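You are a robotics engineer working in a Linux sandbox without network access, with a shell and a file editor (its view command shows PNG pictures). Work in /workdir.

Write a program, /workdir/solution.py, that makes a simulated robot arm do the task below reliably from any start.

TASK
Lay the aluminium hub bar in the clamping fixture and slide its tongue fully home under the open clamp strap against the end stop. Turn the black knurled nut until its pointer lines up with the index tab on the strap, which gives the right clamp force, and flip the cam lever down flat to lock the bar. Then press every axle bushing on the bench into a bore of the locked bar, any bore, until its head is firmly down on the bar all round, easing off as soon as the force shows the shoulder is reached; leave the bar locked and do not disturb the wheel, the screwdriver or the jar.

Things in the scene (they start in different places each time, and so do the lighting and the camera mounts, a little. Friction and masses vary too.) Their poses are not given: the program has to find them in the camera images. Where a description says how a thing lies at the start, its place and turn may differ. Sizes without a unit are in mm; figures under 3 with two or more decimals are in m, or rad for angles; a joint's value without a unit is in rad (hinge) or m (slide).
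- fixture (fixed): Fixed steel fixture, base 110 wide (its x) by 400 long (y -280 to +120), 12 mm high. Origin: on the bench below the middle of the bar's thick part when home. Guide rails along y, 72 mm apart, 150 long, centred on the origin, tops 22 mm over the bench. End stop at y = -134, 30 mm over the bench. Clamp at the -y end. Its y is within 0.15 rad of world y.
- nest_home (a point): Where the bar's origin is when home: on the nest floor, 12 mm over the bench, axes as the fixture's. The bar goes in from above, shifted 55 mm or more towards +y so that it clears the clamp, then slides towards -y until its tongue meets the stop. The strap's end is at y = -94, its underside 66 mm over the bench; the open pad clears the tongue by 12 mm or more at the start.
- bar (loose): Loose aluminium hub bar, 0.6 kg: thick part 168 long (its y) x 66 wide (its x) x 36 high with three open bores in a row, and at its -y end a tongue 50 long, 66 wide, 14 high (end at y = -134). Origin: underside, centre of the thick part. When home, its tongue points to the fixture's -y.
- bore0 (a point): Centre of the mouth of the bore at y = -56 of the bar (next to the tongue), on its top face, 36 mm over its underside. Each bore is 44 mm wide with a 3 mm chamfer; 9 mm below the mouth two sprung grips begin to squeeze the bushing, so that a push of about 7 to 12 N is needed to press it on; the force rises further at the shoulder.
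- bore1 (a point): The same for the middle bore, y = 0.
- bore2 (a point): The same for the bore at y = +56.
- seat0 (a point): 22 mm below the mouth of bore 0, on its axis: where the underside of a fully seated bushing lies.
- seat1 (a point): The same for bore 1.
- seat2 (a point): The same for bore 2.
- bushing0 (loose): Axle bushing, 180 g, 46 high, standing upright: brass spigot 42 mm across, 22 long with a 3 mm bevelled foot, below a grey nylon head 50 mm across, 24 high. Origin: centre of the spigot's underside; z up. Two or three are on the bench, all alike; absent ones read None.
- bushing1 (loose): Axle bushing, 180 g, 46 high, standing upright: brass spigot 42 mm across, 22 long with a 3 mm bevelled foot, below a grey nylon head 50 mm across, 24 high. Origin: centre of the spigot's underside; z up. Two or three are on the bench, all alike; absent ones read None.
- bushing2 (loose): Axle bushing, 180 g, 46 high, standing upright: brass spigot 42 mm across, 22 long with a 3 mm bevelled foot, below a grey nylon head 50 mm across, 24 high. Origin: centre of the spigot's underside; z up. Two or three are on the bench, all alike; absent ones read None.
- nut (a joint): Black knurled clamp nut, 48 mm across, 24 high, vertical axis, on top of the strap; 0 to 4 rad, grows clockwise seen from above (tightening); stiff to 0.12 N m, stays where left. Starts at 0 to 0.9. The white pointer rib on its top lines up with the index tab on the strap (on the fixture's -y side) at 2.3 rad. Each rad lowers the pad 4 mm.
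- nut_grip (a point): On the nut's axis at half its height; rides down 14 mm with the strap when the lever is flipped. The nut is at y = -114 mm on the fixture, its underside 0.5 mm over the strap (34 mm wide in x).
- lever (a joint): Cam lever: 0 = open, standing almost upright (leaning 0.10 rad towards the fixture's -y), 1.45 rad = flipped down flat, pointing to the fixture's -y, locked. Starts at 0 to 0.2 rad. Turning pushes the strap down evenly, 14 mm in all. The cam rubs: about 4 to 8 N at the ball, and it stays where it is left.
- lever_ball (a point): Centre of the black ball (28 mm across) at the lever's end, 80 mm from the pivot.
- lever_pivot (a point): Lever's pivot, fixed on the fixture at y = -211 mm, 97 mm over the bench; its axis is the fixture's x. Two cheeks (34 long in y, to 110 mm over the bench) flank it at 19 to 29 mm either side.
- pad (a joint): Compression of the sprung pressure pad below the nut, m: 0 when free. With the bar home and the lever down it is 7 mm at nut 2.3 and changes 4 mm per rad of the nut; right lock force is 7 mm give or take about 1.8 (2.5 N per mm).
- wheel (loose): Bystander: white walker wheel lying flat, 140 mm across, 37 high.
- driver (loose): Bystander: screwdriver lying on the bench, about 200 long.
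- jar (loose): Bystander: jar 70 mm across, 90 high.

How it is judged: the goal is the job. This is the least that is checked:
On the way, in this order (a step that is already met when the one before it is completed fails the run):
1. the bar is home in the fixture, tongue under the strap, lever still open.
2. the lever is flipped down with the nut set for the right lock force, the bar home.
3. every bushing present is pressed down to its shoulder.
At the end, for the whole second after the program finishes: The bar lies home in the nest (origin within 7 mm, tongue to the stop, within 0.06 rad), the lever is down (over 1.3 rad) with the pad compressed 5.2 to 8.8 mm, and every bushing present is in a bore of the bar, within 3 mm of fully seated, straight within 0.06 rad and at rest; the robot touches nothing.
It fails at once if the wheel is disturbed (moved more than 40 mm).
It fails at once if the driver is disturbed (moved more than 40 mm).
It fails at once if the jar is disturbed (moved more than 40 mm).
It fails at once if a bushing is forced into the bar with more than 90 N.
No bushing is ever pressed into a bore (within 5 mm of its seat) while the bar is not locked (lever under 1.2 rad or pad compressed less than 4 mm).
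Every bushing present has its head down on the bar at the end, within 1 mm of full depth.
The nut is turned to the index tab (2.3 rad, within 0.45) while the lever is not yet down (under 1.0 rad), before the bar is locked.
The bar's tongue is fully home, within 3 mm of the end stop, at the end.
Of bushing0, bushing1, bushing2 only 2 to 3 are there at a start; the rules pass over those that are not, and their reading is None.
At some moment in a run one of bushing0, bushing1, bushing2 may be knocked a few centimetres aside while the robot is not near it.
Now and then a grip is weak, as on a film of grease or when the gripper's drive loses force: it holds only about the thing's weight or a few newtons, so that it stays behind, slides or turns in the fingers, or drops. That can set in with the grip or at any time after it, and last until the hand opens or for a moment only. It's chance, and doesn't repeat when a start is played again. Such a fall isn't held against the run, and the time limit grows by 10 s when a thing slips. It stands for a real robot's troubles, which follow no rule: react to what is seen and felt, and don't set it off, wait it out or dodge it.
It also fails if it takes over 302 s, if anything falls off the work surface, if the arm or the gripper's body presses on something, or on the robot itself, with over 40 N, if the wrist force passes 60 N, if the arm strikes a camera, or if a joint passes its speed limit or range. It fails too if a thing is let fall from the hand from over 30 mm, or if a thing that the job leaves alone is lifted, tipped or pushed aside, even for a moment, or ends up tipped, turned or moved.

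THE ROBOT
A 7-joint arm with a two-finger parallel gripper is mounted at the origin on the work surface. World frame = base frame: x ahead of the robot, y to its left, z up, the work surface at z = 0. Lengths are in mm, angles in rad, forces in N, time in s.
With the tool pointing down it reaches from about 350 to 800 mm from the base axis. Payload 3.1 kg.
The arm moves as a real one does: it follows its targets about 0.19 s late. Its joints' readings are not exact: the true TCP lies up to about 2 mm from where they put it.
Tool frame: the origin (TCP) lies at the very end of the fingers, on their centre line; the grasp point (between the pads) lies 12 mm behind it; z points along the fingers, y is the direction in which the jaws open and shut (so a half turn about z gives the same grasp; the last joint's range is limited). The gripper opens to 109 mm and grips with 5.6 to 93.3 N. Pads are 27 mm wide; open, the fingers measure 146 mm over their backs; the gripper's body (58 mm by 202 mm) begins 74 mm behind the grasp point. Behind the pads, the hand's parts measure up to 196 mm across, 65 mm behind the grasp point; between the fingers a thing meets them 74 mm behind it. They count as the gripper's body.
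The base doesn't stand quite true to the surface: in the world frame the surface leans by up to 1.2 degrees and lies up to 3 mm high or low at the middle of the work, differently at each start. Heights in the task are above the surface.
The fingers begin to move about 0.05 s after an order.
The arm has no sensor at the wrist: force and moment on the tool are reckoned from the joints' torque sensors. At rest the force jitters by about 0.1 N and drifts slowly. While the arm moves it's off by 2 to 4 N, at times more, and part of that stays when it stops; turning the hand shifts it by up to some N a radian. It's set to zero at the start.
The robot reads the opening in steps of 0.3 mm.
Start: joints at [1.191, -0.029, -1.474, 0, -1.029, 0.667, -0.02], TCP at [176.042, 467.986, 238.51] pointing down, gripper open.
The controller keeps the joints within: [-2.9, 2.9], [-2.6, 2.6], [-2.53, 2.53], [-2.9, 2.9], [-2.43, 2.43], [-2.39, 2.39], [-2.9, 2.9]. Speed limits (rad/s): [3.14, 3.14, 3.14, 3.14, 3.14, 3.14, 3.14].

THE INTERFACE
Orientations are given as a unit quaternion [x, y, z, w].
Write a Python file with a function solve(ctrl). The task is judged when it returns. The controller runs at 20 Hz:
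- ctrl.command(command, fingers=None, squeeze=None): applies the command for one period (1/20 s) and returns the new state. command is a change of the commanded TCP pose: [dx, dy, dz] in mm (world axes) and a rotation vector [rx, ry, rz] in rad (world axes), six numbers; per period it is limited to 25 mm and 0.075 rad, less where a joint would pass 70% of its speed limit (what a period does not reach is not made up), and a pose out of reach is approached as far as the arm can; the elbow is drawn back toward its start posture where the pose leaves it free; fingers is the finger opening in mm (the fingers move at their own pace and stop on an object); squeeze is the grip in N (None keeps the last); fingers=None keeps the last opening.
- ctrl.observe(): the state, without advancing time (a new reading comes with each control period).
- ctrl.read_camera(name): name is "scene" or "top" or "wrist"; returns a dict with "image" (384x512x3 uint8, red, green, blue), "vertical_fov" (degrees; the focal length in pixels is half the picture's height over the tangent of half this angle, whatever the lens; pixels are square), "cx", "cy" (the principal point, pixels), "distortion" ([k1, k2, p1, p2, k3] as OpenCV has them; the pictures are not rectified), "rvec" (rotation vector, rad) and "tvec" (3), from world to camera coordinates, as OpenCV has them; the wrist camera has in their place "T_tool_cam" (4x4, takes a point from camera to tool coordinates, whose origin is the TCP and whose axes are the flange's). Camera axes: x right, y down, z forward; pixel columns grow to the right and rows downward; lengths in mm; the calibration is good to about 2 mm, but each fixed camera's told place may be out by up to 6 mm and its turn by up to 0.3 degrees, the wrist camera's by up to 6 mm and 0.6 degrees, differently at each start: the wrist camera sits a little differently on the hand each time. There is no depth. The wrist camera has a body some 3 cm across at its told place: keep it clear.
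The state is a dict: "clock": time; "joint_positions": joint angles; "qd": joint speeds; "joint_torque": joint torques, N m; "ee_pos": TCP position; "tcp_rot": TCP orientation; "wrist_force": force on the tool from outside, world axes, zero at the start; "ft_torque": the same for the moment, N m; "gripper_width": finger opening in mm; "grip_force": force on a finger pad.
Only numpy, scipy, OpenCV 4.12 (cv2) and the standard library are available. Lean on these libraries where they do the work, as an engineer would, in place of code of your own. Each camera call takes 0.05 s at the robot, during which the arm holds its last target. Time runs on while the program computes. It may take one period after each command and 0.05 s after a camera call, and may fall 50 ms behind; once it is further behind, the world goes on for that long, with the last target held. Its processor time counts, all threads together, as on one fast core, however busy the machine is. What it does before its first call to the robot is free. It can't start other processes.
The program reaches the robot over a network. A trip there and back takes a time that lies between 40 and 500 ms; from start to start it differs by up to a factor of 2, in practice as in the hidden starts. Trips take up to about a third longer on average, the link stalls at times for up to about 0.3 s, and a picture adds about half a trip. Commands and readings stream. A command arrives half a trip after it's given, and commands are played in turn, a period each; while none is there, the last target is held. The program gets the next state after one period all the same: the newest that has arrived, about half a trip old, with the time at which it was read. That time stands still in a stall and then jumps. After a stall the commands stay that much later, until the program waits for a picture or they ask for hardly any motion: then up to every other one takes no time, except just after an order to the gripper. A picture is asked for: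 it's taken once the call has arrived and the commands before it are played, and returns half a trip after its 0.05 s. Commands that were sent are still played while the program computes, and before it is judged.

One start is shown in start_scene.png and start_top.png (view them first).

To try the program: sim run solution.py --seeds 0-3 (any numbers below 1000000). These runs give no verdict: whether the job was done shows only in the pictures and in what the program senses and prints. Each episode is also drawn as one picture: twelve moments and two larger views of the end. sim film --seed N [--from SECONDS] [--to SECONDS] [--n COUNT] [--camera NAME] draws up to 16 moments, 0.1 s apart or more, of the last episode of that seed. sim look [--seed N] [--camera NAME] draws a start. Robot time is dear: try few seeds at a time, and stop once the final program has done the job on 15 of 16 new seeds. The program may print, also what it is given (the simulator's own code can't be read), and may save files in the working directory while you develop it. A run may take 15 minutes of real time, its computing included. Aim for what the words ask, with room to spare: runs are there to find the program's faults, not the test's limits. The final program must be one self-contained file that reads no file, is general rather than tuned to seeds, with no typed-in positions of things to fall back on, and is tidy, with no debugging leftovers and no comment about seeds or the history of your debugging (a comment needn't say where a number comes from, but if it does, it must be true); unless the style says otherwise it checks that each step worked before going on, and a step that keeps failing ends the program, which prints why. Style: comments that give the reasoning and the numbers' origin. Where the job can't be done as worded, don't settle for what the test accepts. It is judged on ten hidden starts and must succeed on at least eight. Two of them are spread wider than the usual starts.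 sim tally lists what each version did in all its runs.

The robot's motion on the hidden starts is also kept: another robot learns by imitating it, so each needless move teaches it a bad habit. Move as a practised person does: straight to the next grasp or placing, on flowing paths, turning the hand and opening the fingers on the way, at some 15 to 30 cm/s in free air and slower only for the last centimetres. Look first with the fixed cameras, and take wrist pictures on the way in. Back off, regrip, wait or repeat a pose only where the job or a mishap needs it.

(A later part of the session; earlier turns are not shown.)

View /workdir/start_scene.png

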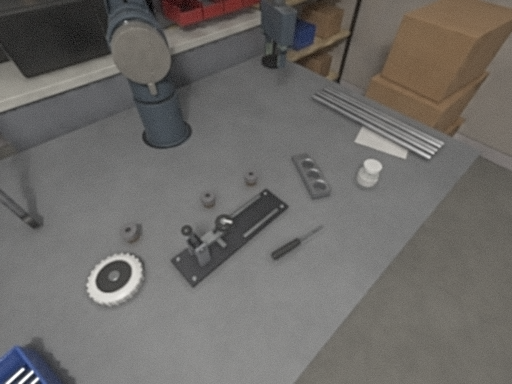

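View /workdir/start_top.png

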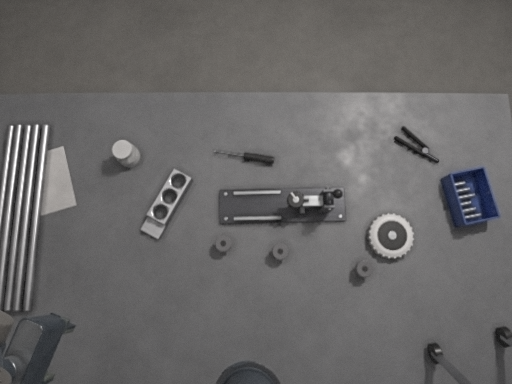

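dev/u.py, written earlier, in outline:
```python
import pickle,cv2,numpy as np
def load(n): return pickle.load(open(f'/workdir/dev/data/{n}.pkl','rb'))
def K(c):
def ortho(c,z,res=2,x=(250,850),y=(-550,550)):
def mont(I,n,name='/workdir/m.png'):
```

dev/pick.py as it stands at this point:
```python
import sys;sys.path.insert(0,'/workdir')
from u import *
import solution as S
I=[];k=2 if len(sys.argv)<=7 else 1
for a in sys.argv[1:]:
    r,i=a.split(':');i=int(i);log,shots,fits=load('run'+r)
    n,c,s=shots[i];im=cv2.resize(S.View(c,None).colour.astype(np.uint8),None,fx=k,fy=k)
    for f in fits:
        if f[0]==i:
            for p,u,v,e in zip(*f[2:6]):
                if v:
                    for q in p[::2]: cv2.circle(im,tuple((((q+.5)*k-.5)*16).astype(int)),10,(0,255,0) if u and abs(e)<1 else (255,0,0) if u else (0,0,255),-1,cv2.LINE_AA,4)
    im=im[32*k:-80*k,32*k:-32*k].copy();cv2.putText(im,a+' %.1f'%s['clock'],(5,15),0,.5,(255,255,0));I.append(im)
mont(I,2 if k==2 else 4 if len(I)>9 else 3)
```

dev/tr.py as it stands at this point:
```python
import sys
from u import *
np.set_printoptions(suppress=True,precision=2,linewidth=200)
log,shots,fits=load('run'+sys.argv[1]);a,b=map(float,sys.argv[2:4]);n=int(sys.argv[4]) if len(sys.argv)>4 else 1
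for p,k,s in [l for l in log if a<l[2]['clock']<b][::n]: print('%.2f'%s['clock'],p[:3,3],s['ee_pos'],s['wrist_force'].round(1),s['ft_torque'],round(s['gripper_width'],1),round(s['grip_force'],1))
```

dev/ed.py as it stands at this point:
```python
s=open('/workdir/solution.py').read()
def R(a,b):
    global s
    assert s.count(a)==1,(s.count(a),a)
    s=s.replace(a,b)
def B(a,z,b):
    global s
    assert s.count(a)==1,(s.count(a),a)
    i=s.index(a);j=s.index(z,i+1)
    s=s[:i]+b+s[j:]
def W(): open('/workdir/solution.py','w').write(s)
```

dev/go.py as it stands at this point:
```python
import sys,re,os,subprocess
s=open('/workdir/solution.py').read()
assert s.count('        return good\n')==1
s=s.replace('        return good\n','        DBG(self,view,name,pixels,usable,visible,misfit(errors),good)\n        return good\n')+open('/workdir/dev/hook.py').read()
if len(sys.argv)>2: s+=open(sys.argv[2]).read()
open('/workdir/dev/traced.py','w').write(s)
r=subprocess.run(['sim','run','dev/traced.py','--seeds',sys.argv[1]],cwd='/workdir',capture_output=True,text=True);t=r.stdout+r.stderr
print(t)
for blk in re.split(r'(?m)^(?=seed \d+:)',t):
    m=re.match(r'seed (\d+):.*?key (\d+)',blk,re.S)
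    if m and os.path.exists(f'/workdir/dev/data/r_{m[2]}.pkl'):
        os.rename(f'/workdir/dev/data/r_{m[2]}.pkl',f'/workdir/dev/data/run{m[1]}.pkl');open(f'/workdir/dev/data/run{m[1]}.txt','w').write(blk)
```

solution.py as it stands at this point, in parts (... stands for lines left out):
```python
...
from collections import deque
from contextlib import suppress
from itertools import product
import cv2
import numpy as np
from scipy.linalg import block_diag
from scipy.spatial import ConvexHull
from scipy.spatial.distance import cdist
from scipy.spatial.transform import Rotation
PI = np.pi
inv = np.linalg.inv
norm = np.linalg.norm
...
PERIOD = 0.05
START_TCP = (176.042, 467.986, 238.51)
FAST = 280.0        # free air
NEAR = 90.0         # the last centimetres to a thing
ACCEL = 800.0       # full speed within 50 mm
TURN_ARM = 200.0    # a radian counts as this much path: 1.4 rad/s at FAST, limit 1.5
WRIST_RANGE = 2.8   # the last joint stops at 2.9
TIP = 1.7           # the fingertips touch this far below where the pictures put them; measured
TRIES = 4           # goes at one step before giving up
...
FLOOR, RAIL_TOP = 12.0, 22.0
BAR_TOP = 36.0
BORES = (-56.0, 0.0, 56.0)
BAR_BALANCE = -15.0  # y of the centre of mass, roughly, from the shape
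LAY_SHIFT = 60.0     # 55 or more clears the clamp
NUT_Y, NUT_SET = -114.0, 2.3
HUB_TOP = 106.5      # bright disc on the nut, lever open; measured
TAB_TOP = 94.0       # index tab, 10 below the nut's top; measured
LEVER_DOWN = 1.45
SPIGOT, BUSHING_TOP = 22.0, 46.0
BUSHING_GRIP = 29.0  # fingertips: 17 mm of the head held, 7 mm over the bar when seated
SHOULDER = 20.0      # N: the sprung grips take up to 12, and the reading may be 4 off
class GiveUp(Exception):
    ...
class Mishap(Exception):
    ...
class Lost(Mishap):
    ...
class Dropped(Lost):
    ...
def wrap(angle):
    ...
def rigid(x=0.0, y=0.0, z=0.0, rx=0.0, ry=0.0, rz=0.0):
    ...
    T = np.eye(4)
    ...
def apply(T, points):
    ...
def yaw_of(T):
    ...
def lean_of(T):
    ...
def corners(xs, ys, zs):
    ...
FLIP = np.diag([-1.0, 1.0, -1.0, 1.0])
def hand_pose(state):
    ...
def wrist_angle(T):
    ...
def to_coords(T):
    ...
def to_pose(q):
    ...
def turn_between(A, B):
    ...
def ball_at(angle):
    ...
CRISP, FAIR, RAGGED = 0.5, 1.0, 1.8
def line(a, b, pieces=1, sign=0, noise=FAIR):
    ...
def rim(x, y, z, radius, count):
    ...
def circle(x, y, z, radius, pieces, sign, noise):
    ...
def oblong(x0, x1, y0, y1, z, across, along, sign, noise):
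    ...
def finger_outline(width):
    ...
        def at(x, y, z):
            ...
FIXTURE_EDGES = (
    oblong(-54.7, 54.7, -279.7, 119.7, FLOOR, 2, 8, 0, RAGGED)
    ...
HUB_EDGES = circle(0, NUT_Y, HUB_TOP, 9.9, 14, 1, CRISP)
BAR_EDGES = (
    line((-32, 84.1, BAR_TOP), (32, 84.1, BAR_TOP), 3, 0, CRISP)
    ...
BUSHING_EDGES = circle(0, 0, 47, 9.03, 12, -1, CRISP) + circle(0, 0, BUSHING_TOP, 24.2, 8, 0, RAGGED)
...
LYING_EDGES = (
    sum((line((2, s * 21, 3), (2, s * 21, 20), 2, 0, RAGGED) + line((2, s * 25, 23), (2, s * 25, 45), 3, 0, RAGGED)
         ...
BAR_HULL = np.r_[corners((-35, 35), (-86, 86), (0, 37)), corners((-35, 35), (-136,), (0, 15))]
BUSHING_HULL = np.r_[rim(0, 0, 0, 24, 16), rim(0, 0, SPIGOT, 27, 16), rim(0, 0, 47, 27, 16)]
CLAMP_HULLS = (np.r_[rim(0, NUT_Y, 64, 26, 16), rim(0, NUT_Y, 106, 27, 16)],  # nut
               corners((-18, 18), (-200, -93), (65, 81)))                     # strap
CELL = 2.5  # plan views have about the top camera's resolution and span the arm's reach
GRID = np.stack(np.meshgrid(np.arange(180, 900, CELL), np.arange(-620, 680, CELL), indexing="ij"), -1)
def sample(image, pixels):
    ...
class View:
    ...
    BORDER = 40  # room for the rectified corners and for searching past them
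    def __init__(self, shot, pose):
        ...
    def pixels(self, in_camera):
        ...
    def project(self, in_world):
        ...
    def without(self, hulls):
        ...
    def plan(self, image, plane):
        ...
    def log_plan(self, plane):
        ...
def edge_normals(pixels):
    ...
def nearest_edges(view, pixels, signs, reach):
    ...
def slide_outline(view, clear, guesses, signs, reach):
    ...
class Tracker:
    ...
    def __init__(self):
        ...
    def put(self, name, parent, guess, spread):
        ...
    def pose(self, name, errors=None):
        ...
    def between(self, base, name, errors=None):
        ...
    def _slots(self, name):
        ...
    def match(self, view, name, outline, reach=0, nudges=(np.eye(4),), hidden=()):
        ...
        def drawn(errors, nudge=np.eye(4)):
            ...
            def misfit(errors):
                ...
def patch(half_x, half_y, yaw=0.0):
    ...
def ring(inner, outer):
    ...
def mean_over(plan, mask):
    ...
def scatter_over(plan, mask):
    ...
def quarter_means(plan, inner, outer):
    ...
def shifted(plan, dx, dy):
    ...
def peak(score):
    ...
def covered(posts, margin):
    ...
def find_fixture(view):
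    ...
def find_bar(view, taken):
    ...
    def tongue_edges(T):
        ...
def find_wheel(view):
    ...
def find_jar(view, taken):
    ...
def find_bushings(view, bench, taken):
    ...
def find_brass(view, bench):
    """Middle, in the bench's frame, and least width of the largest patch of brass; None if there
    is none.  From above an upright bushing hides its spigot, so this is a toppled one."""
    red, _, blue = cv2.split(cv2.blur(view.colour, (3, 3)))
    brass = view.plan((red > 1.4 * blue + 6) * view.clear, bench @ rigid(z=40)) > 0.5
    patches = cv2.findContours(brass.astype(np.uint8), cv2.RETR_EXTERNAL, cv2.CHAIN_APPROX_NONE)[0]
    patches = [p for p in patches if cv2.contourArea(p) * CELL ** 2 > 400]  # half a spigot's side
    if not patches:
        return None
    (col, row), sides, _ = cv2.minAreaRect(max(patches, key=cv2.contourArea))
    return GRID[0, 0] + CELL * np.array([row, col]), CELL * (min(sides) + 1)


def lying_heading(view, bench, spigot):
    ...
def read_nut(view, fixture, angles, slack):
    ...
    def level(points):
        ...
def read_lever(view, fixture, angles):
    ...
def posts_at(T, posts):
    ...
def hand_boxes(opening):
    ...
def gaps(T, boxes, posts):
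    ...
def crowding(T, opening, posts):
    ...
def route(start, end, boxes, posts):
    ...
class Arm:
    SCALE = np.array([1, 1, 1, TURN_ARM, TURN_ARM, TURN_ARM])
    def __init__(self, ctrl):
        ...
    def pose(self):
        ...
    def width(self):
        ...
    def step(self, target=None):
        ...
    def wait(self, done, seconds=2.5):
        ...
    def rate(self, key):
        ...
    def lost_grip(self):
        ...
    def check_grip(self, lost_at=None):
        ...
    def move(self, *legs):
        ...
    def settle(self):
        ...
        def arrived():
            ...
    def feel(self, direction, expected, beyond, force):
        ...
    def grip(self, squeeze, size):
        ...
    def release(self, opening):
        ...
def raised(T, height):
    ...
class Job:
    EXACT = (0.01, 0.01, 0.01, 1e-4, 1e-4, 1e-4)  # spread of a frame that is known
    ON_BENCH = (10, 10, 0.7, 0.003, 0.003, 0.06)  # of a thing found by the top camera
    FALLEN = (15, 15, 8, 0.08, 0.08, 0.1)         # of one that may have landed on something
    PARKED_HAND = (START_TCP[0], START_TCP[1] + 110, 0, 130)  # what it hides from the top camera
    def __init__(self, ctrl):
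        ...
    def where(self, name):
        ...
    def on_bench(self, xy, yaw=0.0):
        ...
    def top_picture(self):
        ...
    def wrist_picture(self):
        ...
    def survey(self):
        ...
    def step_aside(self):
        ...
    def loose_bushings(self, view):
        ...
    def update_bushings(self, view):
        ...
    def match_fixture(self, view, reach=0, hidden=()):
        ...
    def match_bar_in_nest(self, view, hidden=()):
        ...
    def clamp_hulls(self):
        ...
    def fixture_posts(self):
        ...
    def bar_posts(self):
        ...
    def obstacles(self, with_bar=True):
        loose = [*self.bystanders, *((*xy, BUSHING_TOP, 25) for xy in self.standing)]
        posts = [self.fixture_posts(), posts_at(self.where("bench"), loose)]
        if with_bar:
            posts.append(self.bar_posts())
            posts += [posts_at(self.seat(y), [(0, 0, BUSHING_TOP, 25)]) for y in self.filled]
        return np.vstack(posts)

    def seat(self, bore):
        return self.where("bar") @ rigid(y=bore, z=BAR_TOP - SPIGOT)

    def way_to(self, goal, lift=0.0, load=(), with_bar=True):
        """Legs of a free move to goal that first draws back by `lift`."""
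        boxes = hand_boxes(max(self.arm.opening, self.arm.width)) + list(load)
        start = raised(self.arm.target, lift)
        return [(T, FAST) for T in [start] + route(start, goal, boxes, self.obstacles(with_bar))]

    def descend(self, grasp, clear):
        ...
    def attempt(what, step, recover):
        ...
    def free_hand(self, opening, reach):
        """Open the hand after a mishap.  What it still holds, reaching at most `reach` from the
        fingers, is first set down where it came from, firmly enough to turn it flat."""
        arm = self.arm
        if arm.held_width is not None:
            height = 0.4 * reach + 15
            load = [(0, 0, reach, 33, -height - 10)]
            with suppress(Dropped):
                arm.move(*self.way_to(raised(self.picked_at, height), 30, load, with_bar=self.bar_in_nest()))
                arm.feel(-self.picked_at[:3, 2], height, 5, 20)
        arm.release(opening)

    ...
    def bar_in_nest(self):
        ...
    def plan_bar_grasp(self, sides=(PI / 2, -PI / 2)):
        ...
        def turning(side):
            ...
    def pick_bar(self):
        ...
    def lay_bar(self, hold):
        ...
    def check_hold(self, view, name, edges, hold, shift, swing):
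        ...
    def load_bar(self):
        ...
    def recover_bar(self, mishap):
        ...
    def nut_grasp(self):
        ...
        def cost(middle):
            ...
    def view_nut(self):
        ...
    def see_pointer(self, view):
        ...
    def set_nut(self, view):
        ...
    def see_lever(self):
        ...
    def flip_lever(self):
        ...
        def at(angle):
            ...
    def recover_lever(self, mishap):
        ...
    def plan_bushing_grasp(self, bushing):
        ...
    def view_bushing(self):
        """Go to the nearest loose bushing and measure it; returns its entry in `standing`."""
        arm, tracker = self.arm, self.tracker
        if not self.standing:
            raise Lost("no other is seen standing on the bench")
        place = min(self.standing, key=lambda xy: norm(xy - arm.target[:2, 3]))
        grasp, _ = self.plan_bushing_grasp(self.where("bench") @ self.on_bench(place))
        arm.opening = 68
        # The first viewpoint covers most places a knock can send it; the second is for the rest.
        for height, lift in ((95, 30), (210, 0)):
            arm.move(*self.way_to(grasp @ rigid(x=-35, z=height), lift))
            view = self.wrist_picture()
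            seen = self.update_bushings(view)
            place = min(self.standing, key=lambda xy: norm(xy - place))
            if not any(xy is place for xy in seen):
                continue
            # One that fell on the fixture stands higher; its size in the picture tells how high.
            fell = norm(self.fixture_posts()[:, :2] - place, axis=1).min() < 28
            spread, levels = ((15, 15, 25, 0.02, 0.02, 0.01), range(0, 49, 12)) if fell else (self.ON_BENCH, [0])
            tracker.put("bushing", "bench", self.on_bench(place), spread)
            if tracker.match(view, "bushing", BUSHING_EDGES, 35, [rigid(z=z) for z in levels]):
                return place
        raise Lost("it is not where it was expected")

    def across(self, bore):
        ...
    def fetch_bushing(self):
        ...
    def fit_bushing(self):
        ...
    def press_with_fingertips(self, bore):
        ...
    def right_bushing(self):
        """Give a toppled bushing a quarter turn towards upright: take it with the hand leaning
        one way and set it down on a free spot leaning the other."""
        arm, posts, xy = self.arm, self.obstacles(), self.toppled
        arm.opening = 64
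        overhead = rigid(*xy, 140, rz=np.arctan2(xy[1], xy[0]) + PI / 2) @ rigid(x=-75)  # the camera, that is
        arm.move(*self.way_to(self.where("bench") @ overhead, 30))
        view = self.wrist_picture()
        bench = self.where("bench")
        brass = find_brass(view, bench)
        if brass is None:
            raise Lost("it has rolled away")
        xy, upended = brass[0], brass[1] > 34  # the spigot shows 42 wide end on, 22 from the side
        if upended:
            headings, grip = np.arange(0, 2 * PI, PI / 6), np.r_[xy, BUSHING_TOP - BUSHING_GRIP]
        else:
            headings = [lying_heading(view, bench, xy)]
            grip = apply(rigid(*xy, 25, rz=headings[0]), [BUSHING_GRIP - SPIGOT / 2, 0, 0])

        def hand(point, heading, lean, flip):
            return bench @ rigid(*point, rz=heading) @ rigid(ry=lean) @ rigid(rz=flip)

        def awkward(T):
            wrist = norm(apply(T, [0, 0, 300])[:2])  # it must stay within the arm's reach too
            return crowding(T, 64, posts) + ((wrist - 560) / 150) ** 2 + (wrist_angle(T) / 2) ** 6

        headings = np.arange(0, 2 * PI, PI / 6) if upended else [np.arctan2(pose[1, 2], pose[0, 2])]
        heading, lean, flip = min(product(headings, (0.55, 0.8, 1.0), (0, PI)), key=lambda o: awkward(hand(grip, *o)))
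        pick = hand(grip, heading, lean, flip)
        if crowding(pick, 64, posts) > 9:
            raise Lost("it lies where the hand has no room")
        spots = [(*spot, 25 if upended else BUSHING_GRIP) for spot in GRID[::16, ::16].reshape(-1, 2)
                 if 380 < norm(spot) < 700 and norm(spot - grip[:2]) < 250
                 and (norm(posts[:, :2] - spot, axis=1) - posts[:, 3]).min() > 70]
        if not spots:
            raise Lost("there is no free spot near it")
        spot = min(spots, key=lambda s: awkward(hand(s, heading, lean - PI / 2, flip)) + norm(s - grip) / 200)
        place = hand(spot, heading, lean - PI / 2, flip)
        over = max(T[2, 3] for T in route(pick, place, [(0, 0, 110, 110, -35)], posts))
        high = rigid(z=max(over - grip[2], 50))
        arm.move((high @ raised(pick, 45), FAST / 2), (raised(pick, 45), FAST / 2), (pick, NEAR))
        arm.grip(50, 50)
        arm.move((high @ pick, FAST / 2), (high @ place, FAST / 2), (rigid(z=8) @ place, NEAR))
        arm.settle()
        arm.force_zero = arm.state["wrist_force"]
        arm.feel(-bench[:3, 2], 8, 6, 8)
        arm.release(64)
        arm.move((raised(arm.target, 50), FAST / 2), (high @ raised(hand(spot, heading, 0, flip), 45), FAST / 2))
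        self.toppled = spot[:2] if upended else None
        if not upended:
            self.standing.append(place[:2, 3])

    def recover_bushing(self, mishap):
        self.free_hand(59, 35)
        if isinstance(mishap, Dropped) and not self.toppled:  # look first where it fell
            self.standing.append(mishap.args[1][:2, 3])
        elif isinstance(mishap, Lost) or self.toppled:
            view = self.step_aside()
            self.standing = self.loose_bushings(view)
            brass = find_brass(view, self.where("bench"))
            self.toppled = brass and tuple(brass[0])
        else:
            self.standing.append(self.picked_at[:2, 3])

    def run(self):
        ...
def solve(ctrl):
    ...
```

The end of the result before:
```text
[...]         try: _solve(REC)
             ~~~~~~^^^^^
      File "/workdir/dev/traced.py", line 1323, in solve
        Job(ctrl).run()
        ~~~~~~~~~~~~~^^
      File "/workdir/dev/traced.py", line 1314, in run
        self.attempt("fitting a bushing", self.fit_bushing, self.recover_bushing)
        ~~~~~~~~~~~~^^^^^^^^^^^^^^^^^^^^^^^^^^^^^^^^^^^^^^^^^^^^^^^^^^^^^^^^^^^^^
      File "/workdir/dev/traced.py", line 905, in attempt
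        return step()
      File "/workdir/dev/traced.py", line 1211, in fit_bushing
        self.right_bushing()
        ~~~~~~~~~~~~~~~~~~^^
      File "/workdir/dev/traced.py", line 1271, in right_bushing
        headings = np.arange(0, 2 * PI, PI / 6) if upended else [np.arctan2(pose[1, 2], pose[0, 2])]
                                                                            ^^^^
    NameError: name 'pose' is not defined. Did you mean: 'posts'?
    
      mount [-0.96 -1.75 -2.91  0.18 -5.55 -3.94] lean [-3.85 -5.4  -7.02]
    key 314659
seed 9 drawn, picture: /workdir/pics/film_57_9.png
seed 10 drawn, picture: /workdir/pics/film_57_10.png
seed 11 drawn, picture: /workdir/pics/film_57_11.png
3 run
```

```bash
cd /workdir/dev; python3 -c "
from u import *
for r in (9,10,11): print(r,[(i,n[0],round(s['clock'])) for i,(n,c,s) in enumerate(load(f'run{r}')[1])][8:])"; grep -h "check_hold\|#3 match" data/run9.txt data/run11.txt | head -12; python3 pick.py 9:18 9:19 9:20 9:21 10:9 10:10 10:11 10:13 11:20 11:21 11:16 9:3; cd ..; sim film --seed 9 --from 76 --to 91 --n 12; python3 -m pyflakes solution.py
```

View /workdir/m.png

```text
9 [(8, 'w', 28), (9, 'w', 33), (10, 'w', 35), (11, 't', 39), (12, 'w', 42), (13, 'w', 46), (14, 'w', 52), (15, 'w', 56), (16, 't', 60), (17, 'w', 64), (18, 'w', 73), (19, 'w', 91), (20, 't', 94), (21, 't', 96), (22, 't', 97)]
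10 [(8, 'w', 29), (9, 'w', 35), (10, 'w', 40), (11, 'w', 49), (12, 'w', 51), (13, 'w', 55), (14, 'w', 64), (15, 'w', 66), (16, 'w', 70)]
11 [(8, 'w', 28), (9, 'w', 33), (10, 'w', 35), (11, 't', 39), (12, 'w', 41), (13, 'w', 45), (14, 'w', 51), (15, 'w', 56), (16, 't', 60), (17, 'w', 63), (18, 'w', 66), (19, 'w', 76), (20, 'w', 97)]
      8.1 #3 match bar ok 16/26/26 [-0. -0. -0.] [ 0. -0.  0.]
      8.1 check_hold [ 1.57 -0.06 -0.51  0.82  2.82  0.91]
      8.2 #3 match fixture ok 27/27/27 [-10.25  -2.03  -0.22] [  0.46   0.9  -10.5 ]
      46.1 check_hold [-0.15  0.16  0.31 -0.21  0.32  0.  ]
      7.6 #3 match bar BAD 11/26/31 [0. 0. 0.] [0. 0. 0.]
      7.8 #3 match bar ok 26/28/31 [-0. -0. -0.] [ 0. -0. -0.]
      7.8 check_hold [-0.74  0.08 -4.89 -0.2  11.24 -0.58]
      7.9 #3 match fixture ok 24/24/24 [ 6.55  2.59 -0.1 ] [0.19 0.33 5.35]
      45.3 check_hold [ 0.24  0.08 -0.41 -0.04  0.37 -0.  ]
      66.5 check_hold [-1.42 -0.38  1.27  0.66 -1.81  0.  ]
picture: /workdir/pics/part_0_9.png
solution.py:1270:77: undefined name 'pose'
solution.py:1270:89: undefined name 'pose'
Traceback (most recent call last):
  File "/workdir/dev/pick.py", line 7, in <module>
    n,c,s=shots[i];im=cv2.resize(S.View(c,None).colour.astype(np.uint8),None,fx=k,fy=k)
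          ~~~~~^^^
IndexError: list index out of range
```

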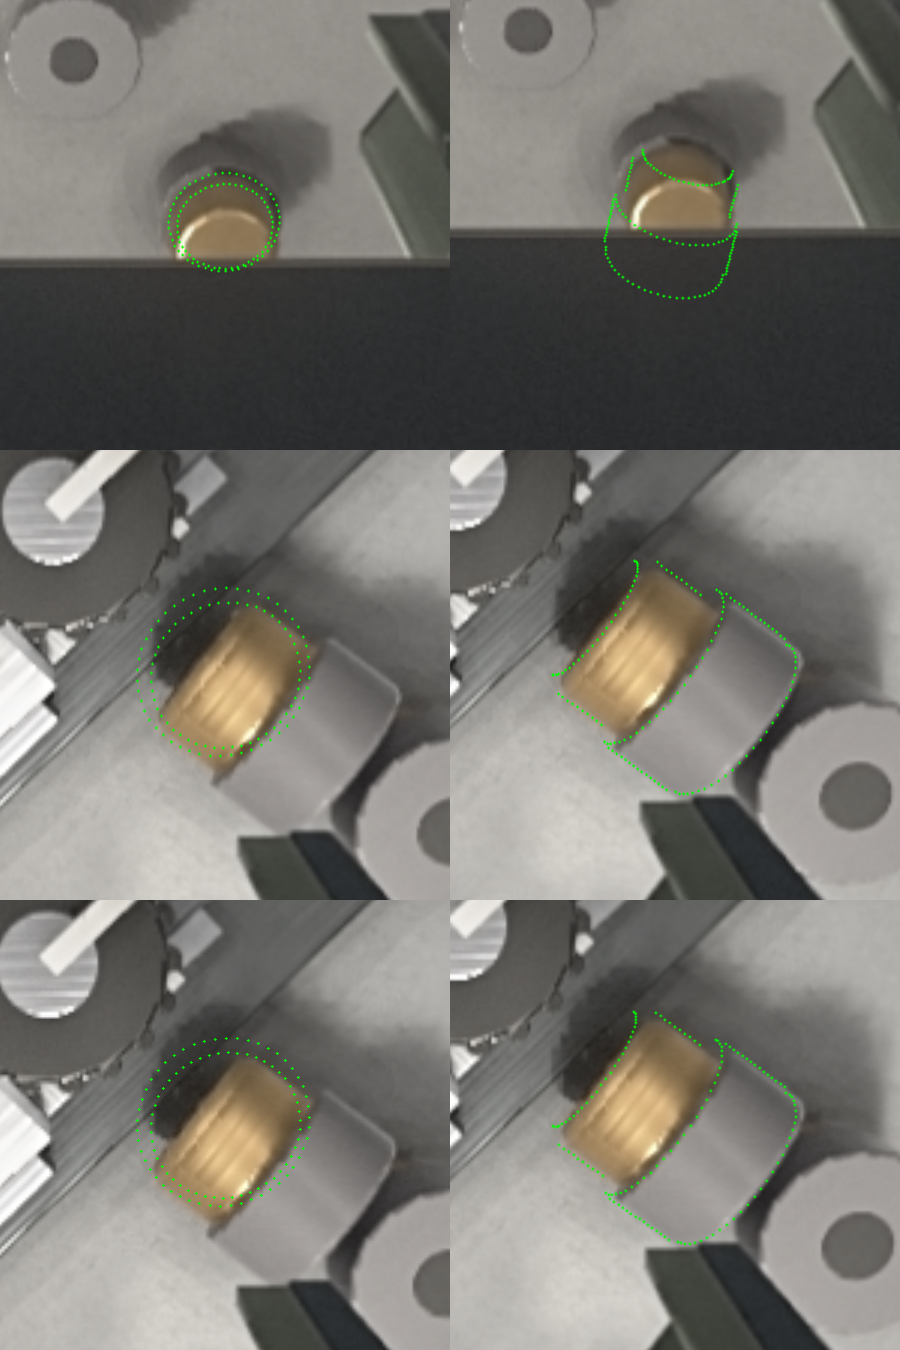

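```bash
cd /workdir/dev; python3 pick.py 9:18 9:19 9:20 9:3 10:9 10:10 10:11 10:13 11:19 11:20 11:16 11:3; python3 tr.py 9 4.5 6 3;  python3 tr.py 11 4.5 8 4
```

View /workdir/m.png

View /workdir/pics/part_0_9.png

```text
4.52 [408.86 394.87  14.2 ] [409.65 395.61  15.63] [-1.6 -0.9 -0.5] [-0.01 -0.01 -0.04] 85.9 0.0
4.67 [408.86 394.87  14.2 ] [409.29 395.27  14.9 ] [-1.1 -1.9  0. ] [ 0.03 -0.05 -0.15] 76.3 0.0
4.81 [408.86 394.87  15.2 ] [409.09 395.27  14.7 ] [-1.1 -1.4  2. ] [ 0.24  0.31 -0.14] 65.7 60.0
4.97 [408.91 394.97  30.2 ] [409.08 395.27  14.68] [-1.4 -2.1  4.3] [ 0.15  0.37 -0.14] 65.7 60.0
5.12 [409.03 394.91  55.13] [409.06 395.27  14.69] [-0.2  0.1  0.4] [ 0.41  0.09 -0.1 ] 65.7 44.3
5.27 [410.29 389.    70.6 ] [404.89 391.19  21.99] [ -2.1  -2.8 -10.8] [-0.18  0.23 -0.09] 65.7 60.0
5.42 [413.58 372.72  73.79] [410.07 395.72  49.  ] [ 0.4 -0.5 -7.9] [ 0.1   0.08 -0.09] 65.7 60.0
5.57 [417.6  352.74  75.21] [410.98 392.64  66.42] [-1.2  2.  -7. ] [-0.02  0.23  0.18] 65.7 60.0
5.72 [421.62 332.76  76.63] [413.48 378.3   74.26] [-0.5  0.1 -7.6] [ 0.06  0.19 -0.02] 65.7 60.0
5.88 [425.64 312.77  78.04] [416.34 358.81  76.3 ] [-1.8 -0.6 -8.1] [-0.02  0.13 -0.05] 65.7 60.0
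4.52 [354.3  285.7   10.35] [354.19 285.8   17.88] [-0.5  1.6  0.6] [-0.04  0.06 -0.08] 85.9 0.0
4.71 [354.3  285.7   10.35] [354.28 285.78  11.7 ] [-0.2  0.7  1.5] [-0.06  0.16 -0.05] 85.9 0.0
4.92 [354.3  285.7   10.35] [354.81 286.17  11.19] [-1.2  1.6  1. ] [-0.06  0.11 -0.11] 76.3 0.0
5.12 [354.27 285.75  14.35] [354.75 286.3   10.96] [-2.4  0.9  4. ] [ 0.25  0.22 -0.06] 65.7 60.0
5.32 [354.07 286.11  44.23] [354.78 286.31  10.98] [-2.   2.1 -0.5] [ 0.43  0.1  -0.07] 65.7 60.0
5.52 [357.22 282.64  66.13] [349.34 281.54  25.74] [ -3.9  -0.1 -12.8] [-0.27  0.2  -0.11] 65.7 60.0
5.72 [370.81 267.24  71.45] [358.18 286.92  57.24] [-0.8  2.1 -7.1] [ 0.15  0.02 -0.07] 65.7 60.0
5.91 [387.08 248.8   74.44] [364.52 276.34  69.22] [-1.5  3.4 -7.7] [ 0.03  0.07 -0.18] 65.7 60.0
6.11 [403.34 230.37  77.43] [378.84 258.81  73.82] [-3.   1.1 -8.9] [-0.11 -0.01 -0.16] 65.7 60.0
6.32 [419.6  211.94  80.42] [395.39 239.62  77.4 ] [-1.6  0.7 -9. ] [-0.03  0.02 -0.09] 65.7 60.0
6.50 [435.86 193.51  83.41] [409.8  222.45  79.97] [-2.2  1.9 -8.5] [-0.09  0.02 -0.15] 65.7 60.0
6.71 [451.26 176.05  86.24] [426.64 203.22  83.03] [-0.4 -0.3 -9.9] [ 0.03  0.03 -0.02] 65.7 60.0
6.91 [458.86 167.43  87.63] [442.7  184.91  85.89] [-0.5  0.6 -7.8] [-0.14 -0.01 -0.05] 65.7 60.0
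7.09 [459.35 166.88  87.72] [453.85 172.04  87.78] [ 0.1 -0.4 -8.2] [-0.15 -0.05  0.01] 65.7 60.0
7.32 [459.35 166.88  87.72] [458.35 166.73  88.49] [-0.7  0.1 -7.7] [-0.13  0.02 -0.02] 65.7 60.0
```

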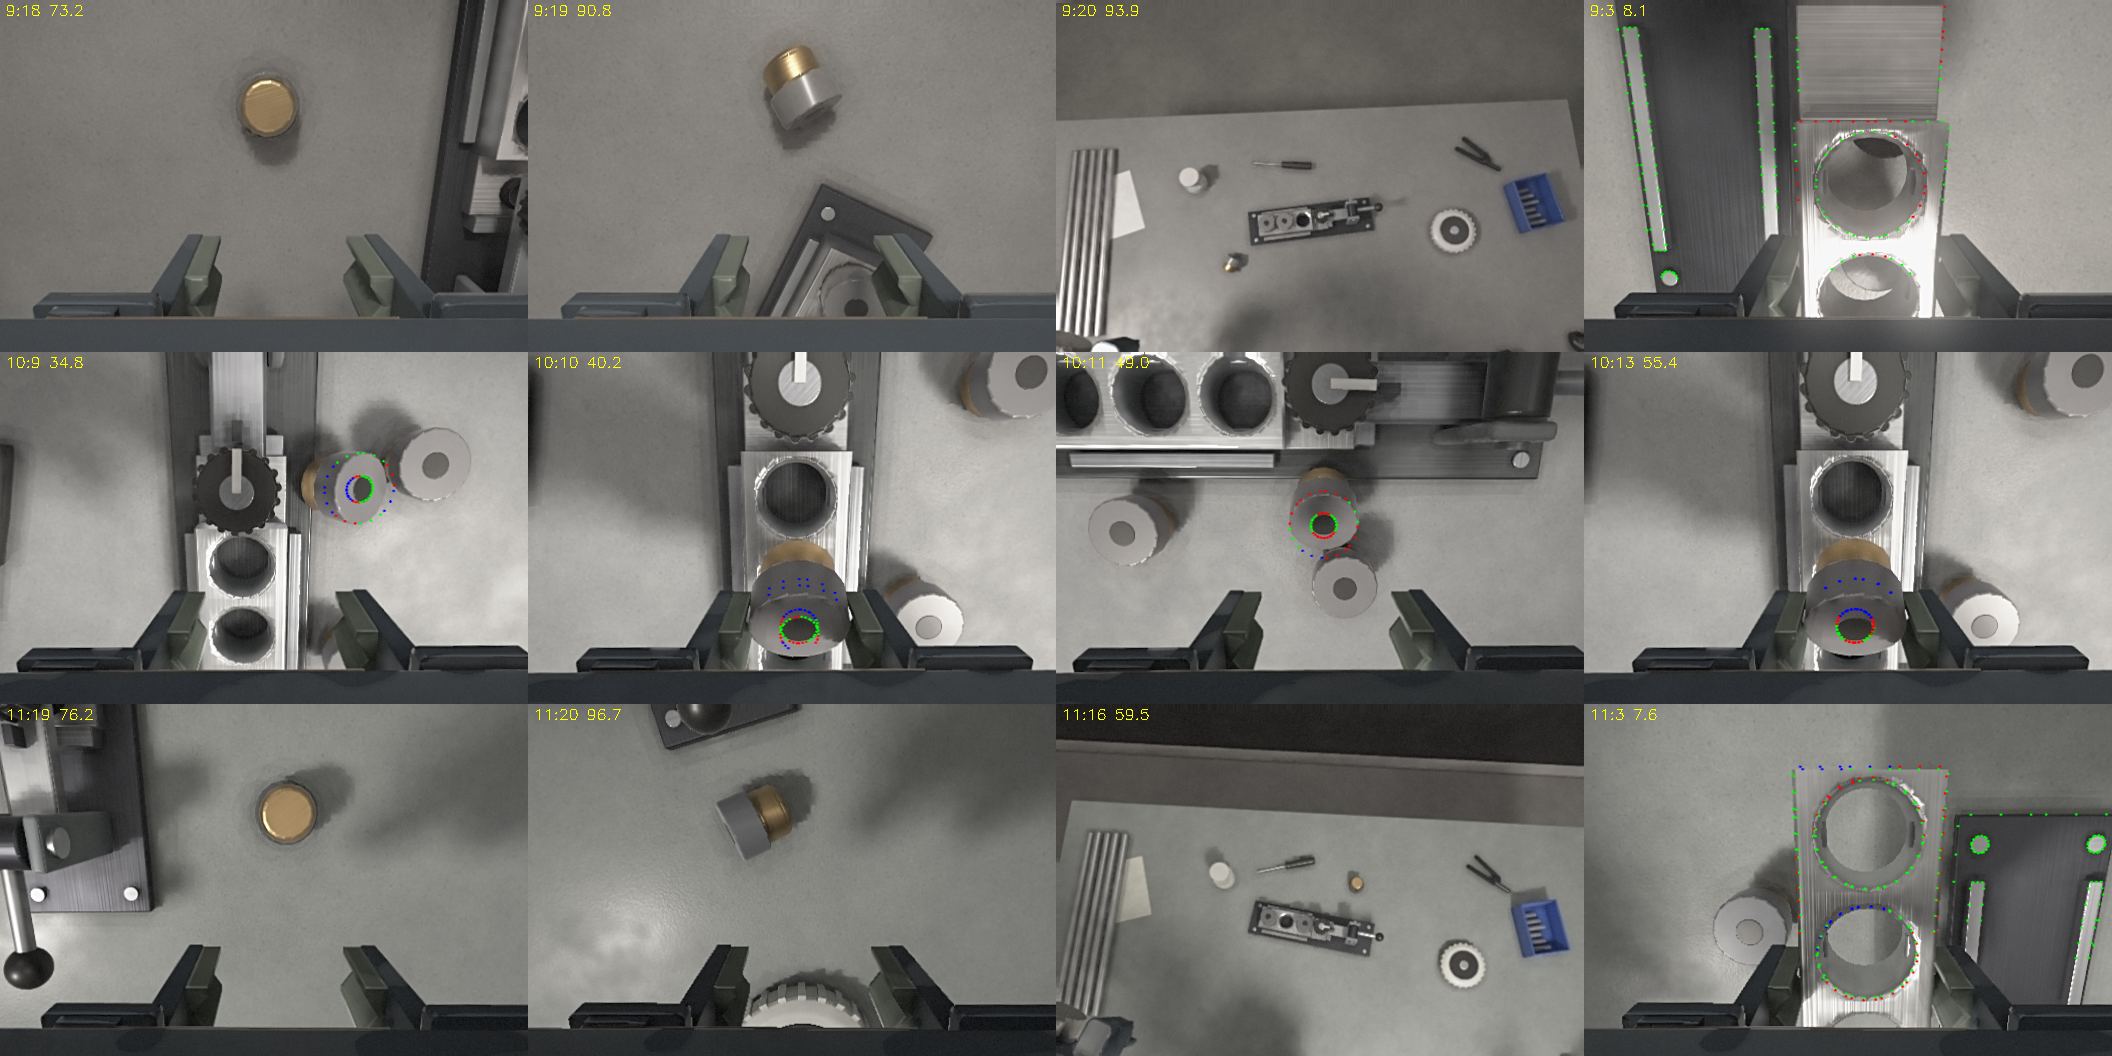

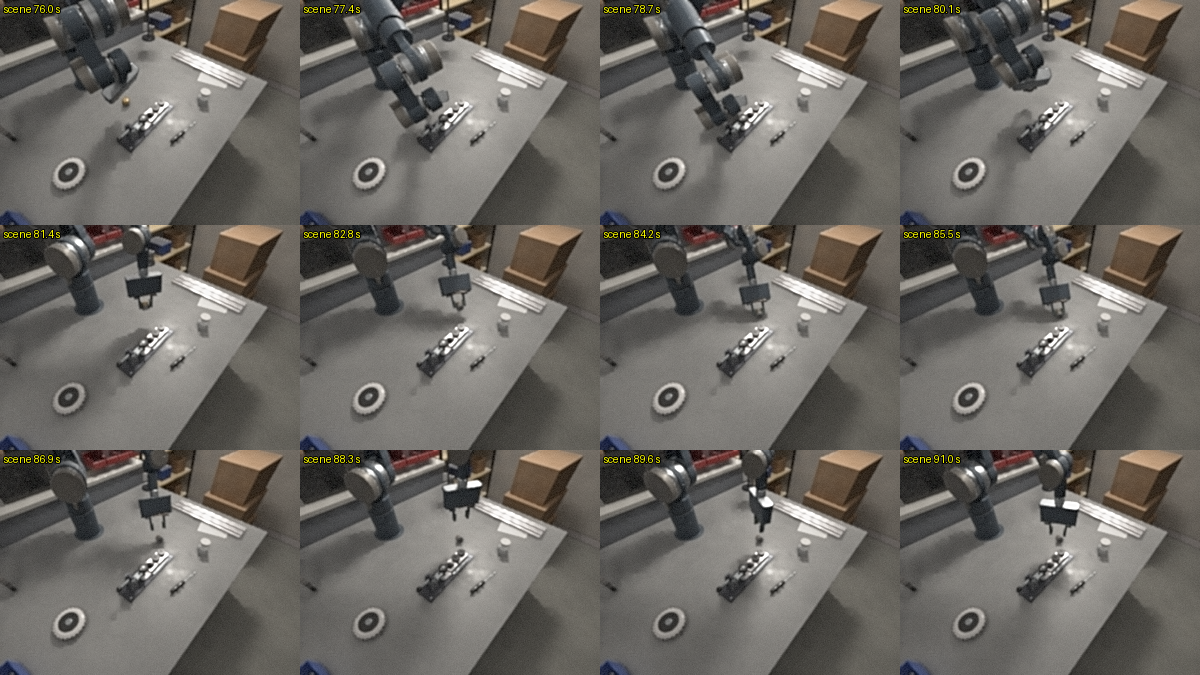

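```bash
cd /workdir/dev; python3 - <<'E'
from ed import *
R('''        headings = np.arange(0, 2 * PI, PI / 6) if upended else [np.arctan2(pose[1, 2], pose[0, 2])]
''','')
R('red > 1.4 * blue + 6','red > 1.22 * blue + 6')
R('> 400]  # half a spigot','> 300]  # a third of a spigot')
R('''            headings, grip = np.arange(0, 2 * PI, PI / 6), np.r_[xy, BUSHING_TOP - BUSHING_GRIP]
''','''            headings, turn = np.arange(0, 2 * PI, PI / 6), PI / 2
            grip = np.r_[xy, BUSHING_TOP - BUSHING_GRIP]
''')
R('''            headings = [lying_heading(view, bench, xy)]
''','''            headings, turn = [lying_heading(view, bench, xy)], PI / 2 - 0.15  # its thinner end sags
''')
R('awkward(hand(s, heading, lean - PI / 2, flip))','awkward(hand(s, heading, lean - turn, flip))')
R('hand(spot, heading, lean - PI / 2, flip)','hand(spot, heading, lean - turn, flip)')
B('        spots = [(*spot, 25','        spot = min(spots','''        spots = [(*spot, 25 if upended else BUSHING_GRIP) for spot in self.free_spots(xy)]
''')
R('''    def seat(self, bore):''','''    def free_spots(self, near):
        """Places within easy reach where a bushing can be set down, nearest first."""
        posts, spots = self.obstacles(), GRID[::16, ::16].reshape(-1, 2)
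        free = (cdist(spots, posts[:, :2]) - posts[:, 3]).min(1) > 70
        return sorted(spots[free & (abs(norm(spots, axis=1) - 500) < 130)], key=lambda xy: norm(xy - near))[:30]

    def seat(self, bore):''')
R('(rigid(z=8) @ place, NEAR)','(rigid(z=10) @ place, NEAR)')
R('arm.feel(-bench[:3, 2], 8, 6, 8)','arm.feel(-bench[:3, 2], 6, 10, 8)')
R('(15, 15, 25, 0.02, 0.02, 0.01)','(15, 15, 25, 0.2, 0.2, 0.01)')
R('''for z in levels]):
                return place''','''for z in levels]):
                top = apply(tracker.between("bench", "bushing"), [0, 0, BUSHING_TOP])  # surer than its lean
                tracker.put("bushing", "bench", rigid(*top - (0, 0, BUSHING_TOP)), self.EXACT)
                return place''')
R('''        self.free_hand(59, 35)
''','''        if self.arm.held_width is not None:  # it will stand square on the flat bench
            spot = self.free_spots(self.arm.target[:2, 3])[0]
            self.picked_at = self.where("bench") @ rigid(*spot, BUSHING_GRIP, rz=yaw_of(self.arm.target))
        self.free_hand(59, 35)
''')
R('is first set down where it came from, firmly','is first set down at `picked_at`, firmly')
R('''        return [(T, FAST) for T in [start] + route(start, goal, boxes, self.obstacles(with_bar))]''','''        way = [start] + route(start, goal, boxes, self.obstacles(with_bar))
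        # A brisk start sways the hand by 5 mm (measured), so the first centimetre is gentle.
        return [(raised(self.arm.target, min(lift, 12)), NEAR)] + [(T, FAST) for T in way]''')
W()
E
python3 -m pyflakes ../solution.py; python3 - <<'E'
import sys;sys.path.insert(0,'/workdir')
from u import *
from solution import *
import glob
print([find_brass(View(c,inv(rigid(*c['tvec'],*c['rvec']))),np.eye(4)) for c in [load(f'start{s}')['top'] for s in range(32)]+[load('run9')[1][20][1]]])
for r,i in((9,18),(9,19),(11,19),(11,20)):
    log,shots,fits=load(f'run{r}');n,c,s=shots[i];v=View(c,hand_pose(s)@FLIP@c['T_tool_cam']@rigid(*fits[-1][8]));v.clear[330:]=0;b=find_brass(v,np.eye(4));print(b,wrap(lying_heading(v,np.eye(4),b[0])-yaw_of(hand_pose(s))))
E
cat > inj_weak.py <<'E'

# the bar is let go in flight once; the first grips on nut and ball and the first slide are made feeble
_cmd=Rec.command
def command(s,cmd,**k):
    j=s.job;a=j.arm; s.n=getattr(s,'n',0); s.done=getattr(s,'done',set()); s.w=getattr(s,'w',None); h=a.held_width
    if not h: s.w=None
    else:
        x,y,z=apply(inv(j.where('fixture')),a.target[:3,3])
        if h>60 and 'drop' not in s.done and norm(a.target[:2,3]-j.picked_at[:2,3])>90: s.n=3;s.done.add('drop')
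        elif h>60 and 'slide' not in s.done and abs(x)<4 and y<10: s.w=h+1;s.done.add('slide')
        elif 44<h<48.5 and j.lever<1 and 'nut' not in s.done and abs(abs(wrap(yaw_of(a.target)))-1.57)<.1: s.w=h+4;s.done.add('nut')
        elif h<30 and 'ball' not in s.done and y<-255: s.w=h+1.5;s.done.add('ball')
    if s.n: s.n-=1; k['fingers']=70
    if s.w: k['fingers']=s.w
    return _cmd(s,cmd,**k)
Rec.command=command
E
cd ..; F="match .* ok\|match strap\|match fixture\|check_hold\|grip (\|drawn"; python3 dev/go.py 9-10 dev/inj_drop.py | grep -v "$F\|read_\|match bar"; python3 dev/go.py 12-13 dev/inj_weak.py | grep -v "$F"
```

```text
[None, None, None, None, None, None, None, None, None, None, None, None, None, None, None, None, None, None, None, None, None, None, None, None, None, None, None, None, None, None, None, None, (array([443.88694763, 277.44857788]), 22.689599990844727)]
(array([376.25,  31.25]), 40.0) 2.9811798801473257
(array([435.91911316, 276.94854736]), 22.65108346939087) -2.608007858246494
(array([ 716.25, -111.25]), 40.0) -1.3318397525311894
(array([ 540., -240.]), 22.5) 2.0508290666594027
seed 9: ran (99.98 s, 1.45 s of it while the program computed)
  peaks (forces smoothed over 0.04 s; joint_speed as a share of its limit): {'wrist_N': 29.92, 'joint_speed': 0.46}
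  printed:
      11.0 feel (0.78, 'dur 1.8', 'dF', array([-2.5 ,  0.96, 14.49]))
      12.8 feel (-1.8, 'dur 1.0', 'dF', array([-2.24,  9.81,  1.17]))
      25.3 feel (0.54, 'dur 1.5', 'dF', array([-2.25,  0.63,  8.81]))
    fitting a bushing: it slipped out of the fingers
      42.8 feel (-0.18, 'dur 2.6', 'dF', array([-2.63,  1.68, 21.44]))
    fitting a bushing: it slipped out of the fingers
    a bushing may not be fully down; pressing on its head
      56.0 feel (-0.69, 'dur 2.7', 'dF', array([-7.6 , -1.05, 29.07]))
    fitting a bushing: it slipped out of the fingers
    fitting a bushing: it is not where it was expected
      85.0 feel (2.73, 'dur 2.2', 'dF', array([ 2.71,  1.66, 10.48]))
      96.6 feel (-0.66, 'dur 2.4', 'dF', array([-2.14, -0.29, 21.59]))
    done: the bar is locked and 3 bushings are seated
      mount [-2.32  1.49  2.28 -3.31 -0.13 -0.6 ] lean [-2.09 -6.91 13.82]
    key 180023
seed 10: ran (124.57 s, 1.68 s of it while the program computed)
  peaks (forces smoothed over 0.04 s; joint_speed as a share of its limit): {'wrist_N': 31.66, 'joint_speed': 0.49}
  printed:
      12.0 feel (1.53, 'dur 2.1', 'dF', array([-1.13,  1.5 , 11.7 ]))
      13.8 feel (-1.9, 'dur 1.1', 'dF', array([-0.75,  9.89, -1.67]))
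      26.3 feel (0.67, 'dur 1.6', 'dF', array([-1.32,  0.27,  5.81]))
    fitting a bushing: it slipped out of the fingers
      44.0 feel (-0.55, 'dur 2.7', 'dF', array([-1.38, -0.04, 23.14]))
    fitting a bushing: it slipped out of the fingers
    a bushing may not be fully down; pressing on its head
      58.8 feel (-0.38, 'dur 3.0', 'dF', array([-6.46, -2.04, 27.98]))
    fitting a bushing: it slipped out of the fingers
    fitting a bushing: it slipped out of the fingers
    fitting a bushing: it is not where it was expected
      92.1 feel (0.26, 'dur 1.4', 'dF', array([-1.34, -1.32,  8.83]))
      109.3 feel (2.79, 'dur 2.2', 'dF', array([-0.94, -1.39,  9.5 ]))
      121.2 feel (0.32, 'dur 2.8', 'dF', array([ 0.14, -1.75, 20.08]))
    done: the bar is locked and 3 bushings are seated
      mount [ 3.06 -0.11 -3.34  0.9   6.18  3.32] lean [ 0.59  6.76 14.22]
    key 364423
2 run

seed 12: ran (75.45 s, 2.35 s of it while the program computed)
  peaks (forces smoothed over 0.04 s; joint_speed as a share of its limit): {'wrist_N': 26.22, 'joint_speed': 0.48}
  printed:
      0.5 read_nut [0.63 0.68]
    loading the bar: it slipped out of the fingers
      20.9 feel (-4.66, 'dur 1.2', 'dF', array([-7.6 , -2.44, 26.39]))
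      23.4 feel (None, 'dur 1.7', 'dF', array([-0.94,  0.18, -0.76]))
    loading the bar: the fingers slid along it
      28.7 feel (-2.1, 'dur 0.8', 'dF', array([ 2.31,  6.65, -2.14]))
      31.6 read_nut [0.69 1.4 ]
      35.1 #8 match bar BAD 2/4/4 [ 1.39 -0.05 -0.  ] [0.01 0.02 7.92]
      35.2 read_nut [1.09 1.05]
    turning the nut: it is at 1.09 rad
      39.2 #9 match bar BAD 4/5/5 [ 1.39 -0.05 -0.  ] [0.01 0.02 7.89]
      39.2 read_nut [2.3  0.95]
      41.1 read_lever [0.   0.86]
      44.6 feel (None, 'dur 1.8', 'dF', array([0.01, 0.33, 0.11]))
      45.2 read_lever [1.54 0.24]
    flipping the lever: its ball is unclear in the wrist picture
      47.3 read_lever [0.32 0.86]
      50.4 feel (-0.11, 'dur 1.1', 'dF', array([-1.45,  2.23,  6.72]))
      52.1 read_lever [1.42 0.94]
      60.1 #15 match bar BAD 5/6/6 [ 1.43 -0.07 -0.  ] [0.02 0.02 7.73]
      62.9 feel (-0.77, 'dur 2.5', 'dF', array([-1.54, -0.1 , 21.35]))
      72.3 feel (-1.23, 'dur 2.5', 'dF', array([-3.4 ,  0.69, 24.6 ]))
    done: the bar is locked and 2 bushings are seated
      mount [-0.45  3.29  4.13  0.81  7.07 -1.65] lean [-0.31 -7.93 -8.65]
    key 180317
seed 13: ran (83.32 s, 2.41 s of it while the program computed)
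  peaks (forces smoothed over 0.04 s; joint_speed as a share of its limit): {'wrist_N': 22.55, 'joint_speed': 0.49}
  printed:
      0.7 read_nut [0.06 0.58]
    loading the bar: it slipped out of the fingers
      21.9 feel (1.24, 'dur 2.0', 'dF', array([-2.98,  0.01, 14.05]))
      24.4 feel (None, 'dur 1.8', 'dF', array([-1.69, -0.68,  0.12]))
    loading the bar: the fingers slid along it
      30.4 feel (0.02, 'dur 1.2', 'dF', array([1.13, 7.58, 1.37]))
      33.1 read_nut [0.03 0.78]
      37.3 read_nut [0.72 1.13]
    turning the nut: it is at 0.72 rad
      42.2 #9 match bar BAD 2/4/4 [0.59 0.03 0.  ] [-0.11 -0.01  0.48]
      42.2 read_nut [2.3  1.02]
      44.3 read_lever [0.15 0.96]
      48.1 feel (None, 'dur 1.8', 'dF', array([ 0.92, -2.88,  1.49]))
      48.8 read_lever [1.44 0.41]
    flipping the lever: its ball is unclear in the wrist picture
      50.9 read_lever [0.26 0.96]
      53.9 feel (-0.31, 'dur 1.1', 'dF', array([-1.17,  3.79, 11.84]))
      55.7 read_lever [1.44 0.72]
    fitting a bushing: it slipped out of the fingers
      67.3 #16 match bar BAD 5/7/7 [0.58 0.03 0.  ] [-0.1  -0.01  0.5 ]
      69.9 feel (-0.78, 'dur 2.3', 'dF', array([-2.63,  0.06, 23.21]))
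      79.7 feel (-0.75, 'dur 2.3', 'dF', array([-3.09, -2.47, 20.96]))
    done: the bar is locked and 2 bushings are seated
      mount [-2.66  1.05  3.43 -3.34 -2.31 -3.37] lean [-0.27  4.03 12.95]
    key 21807
2 run
```

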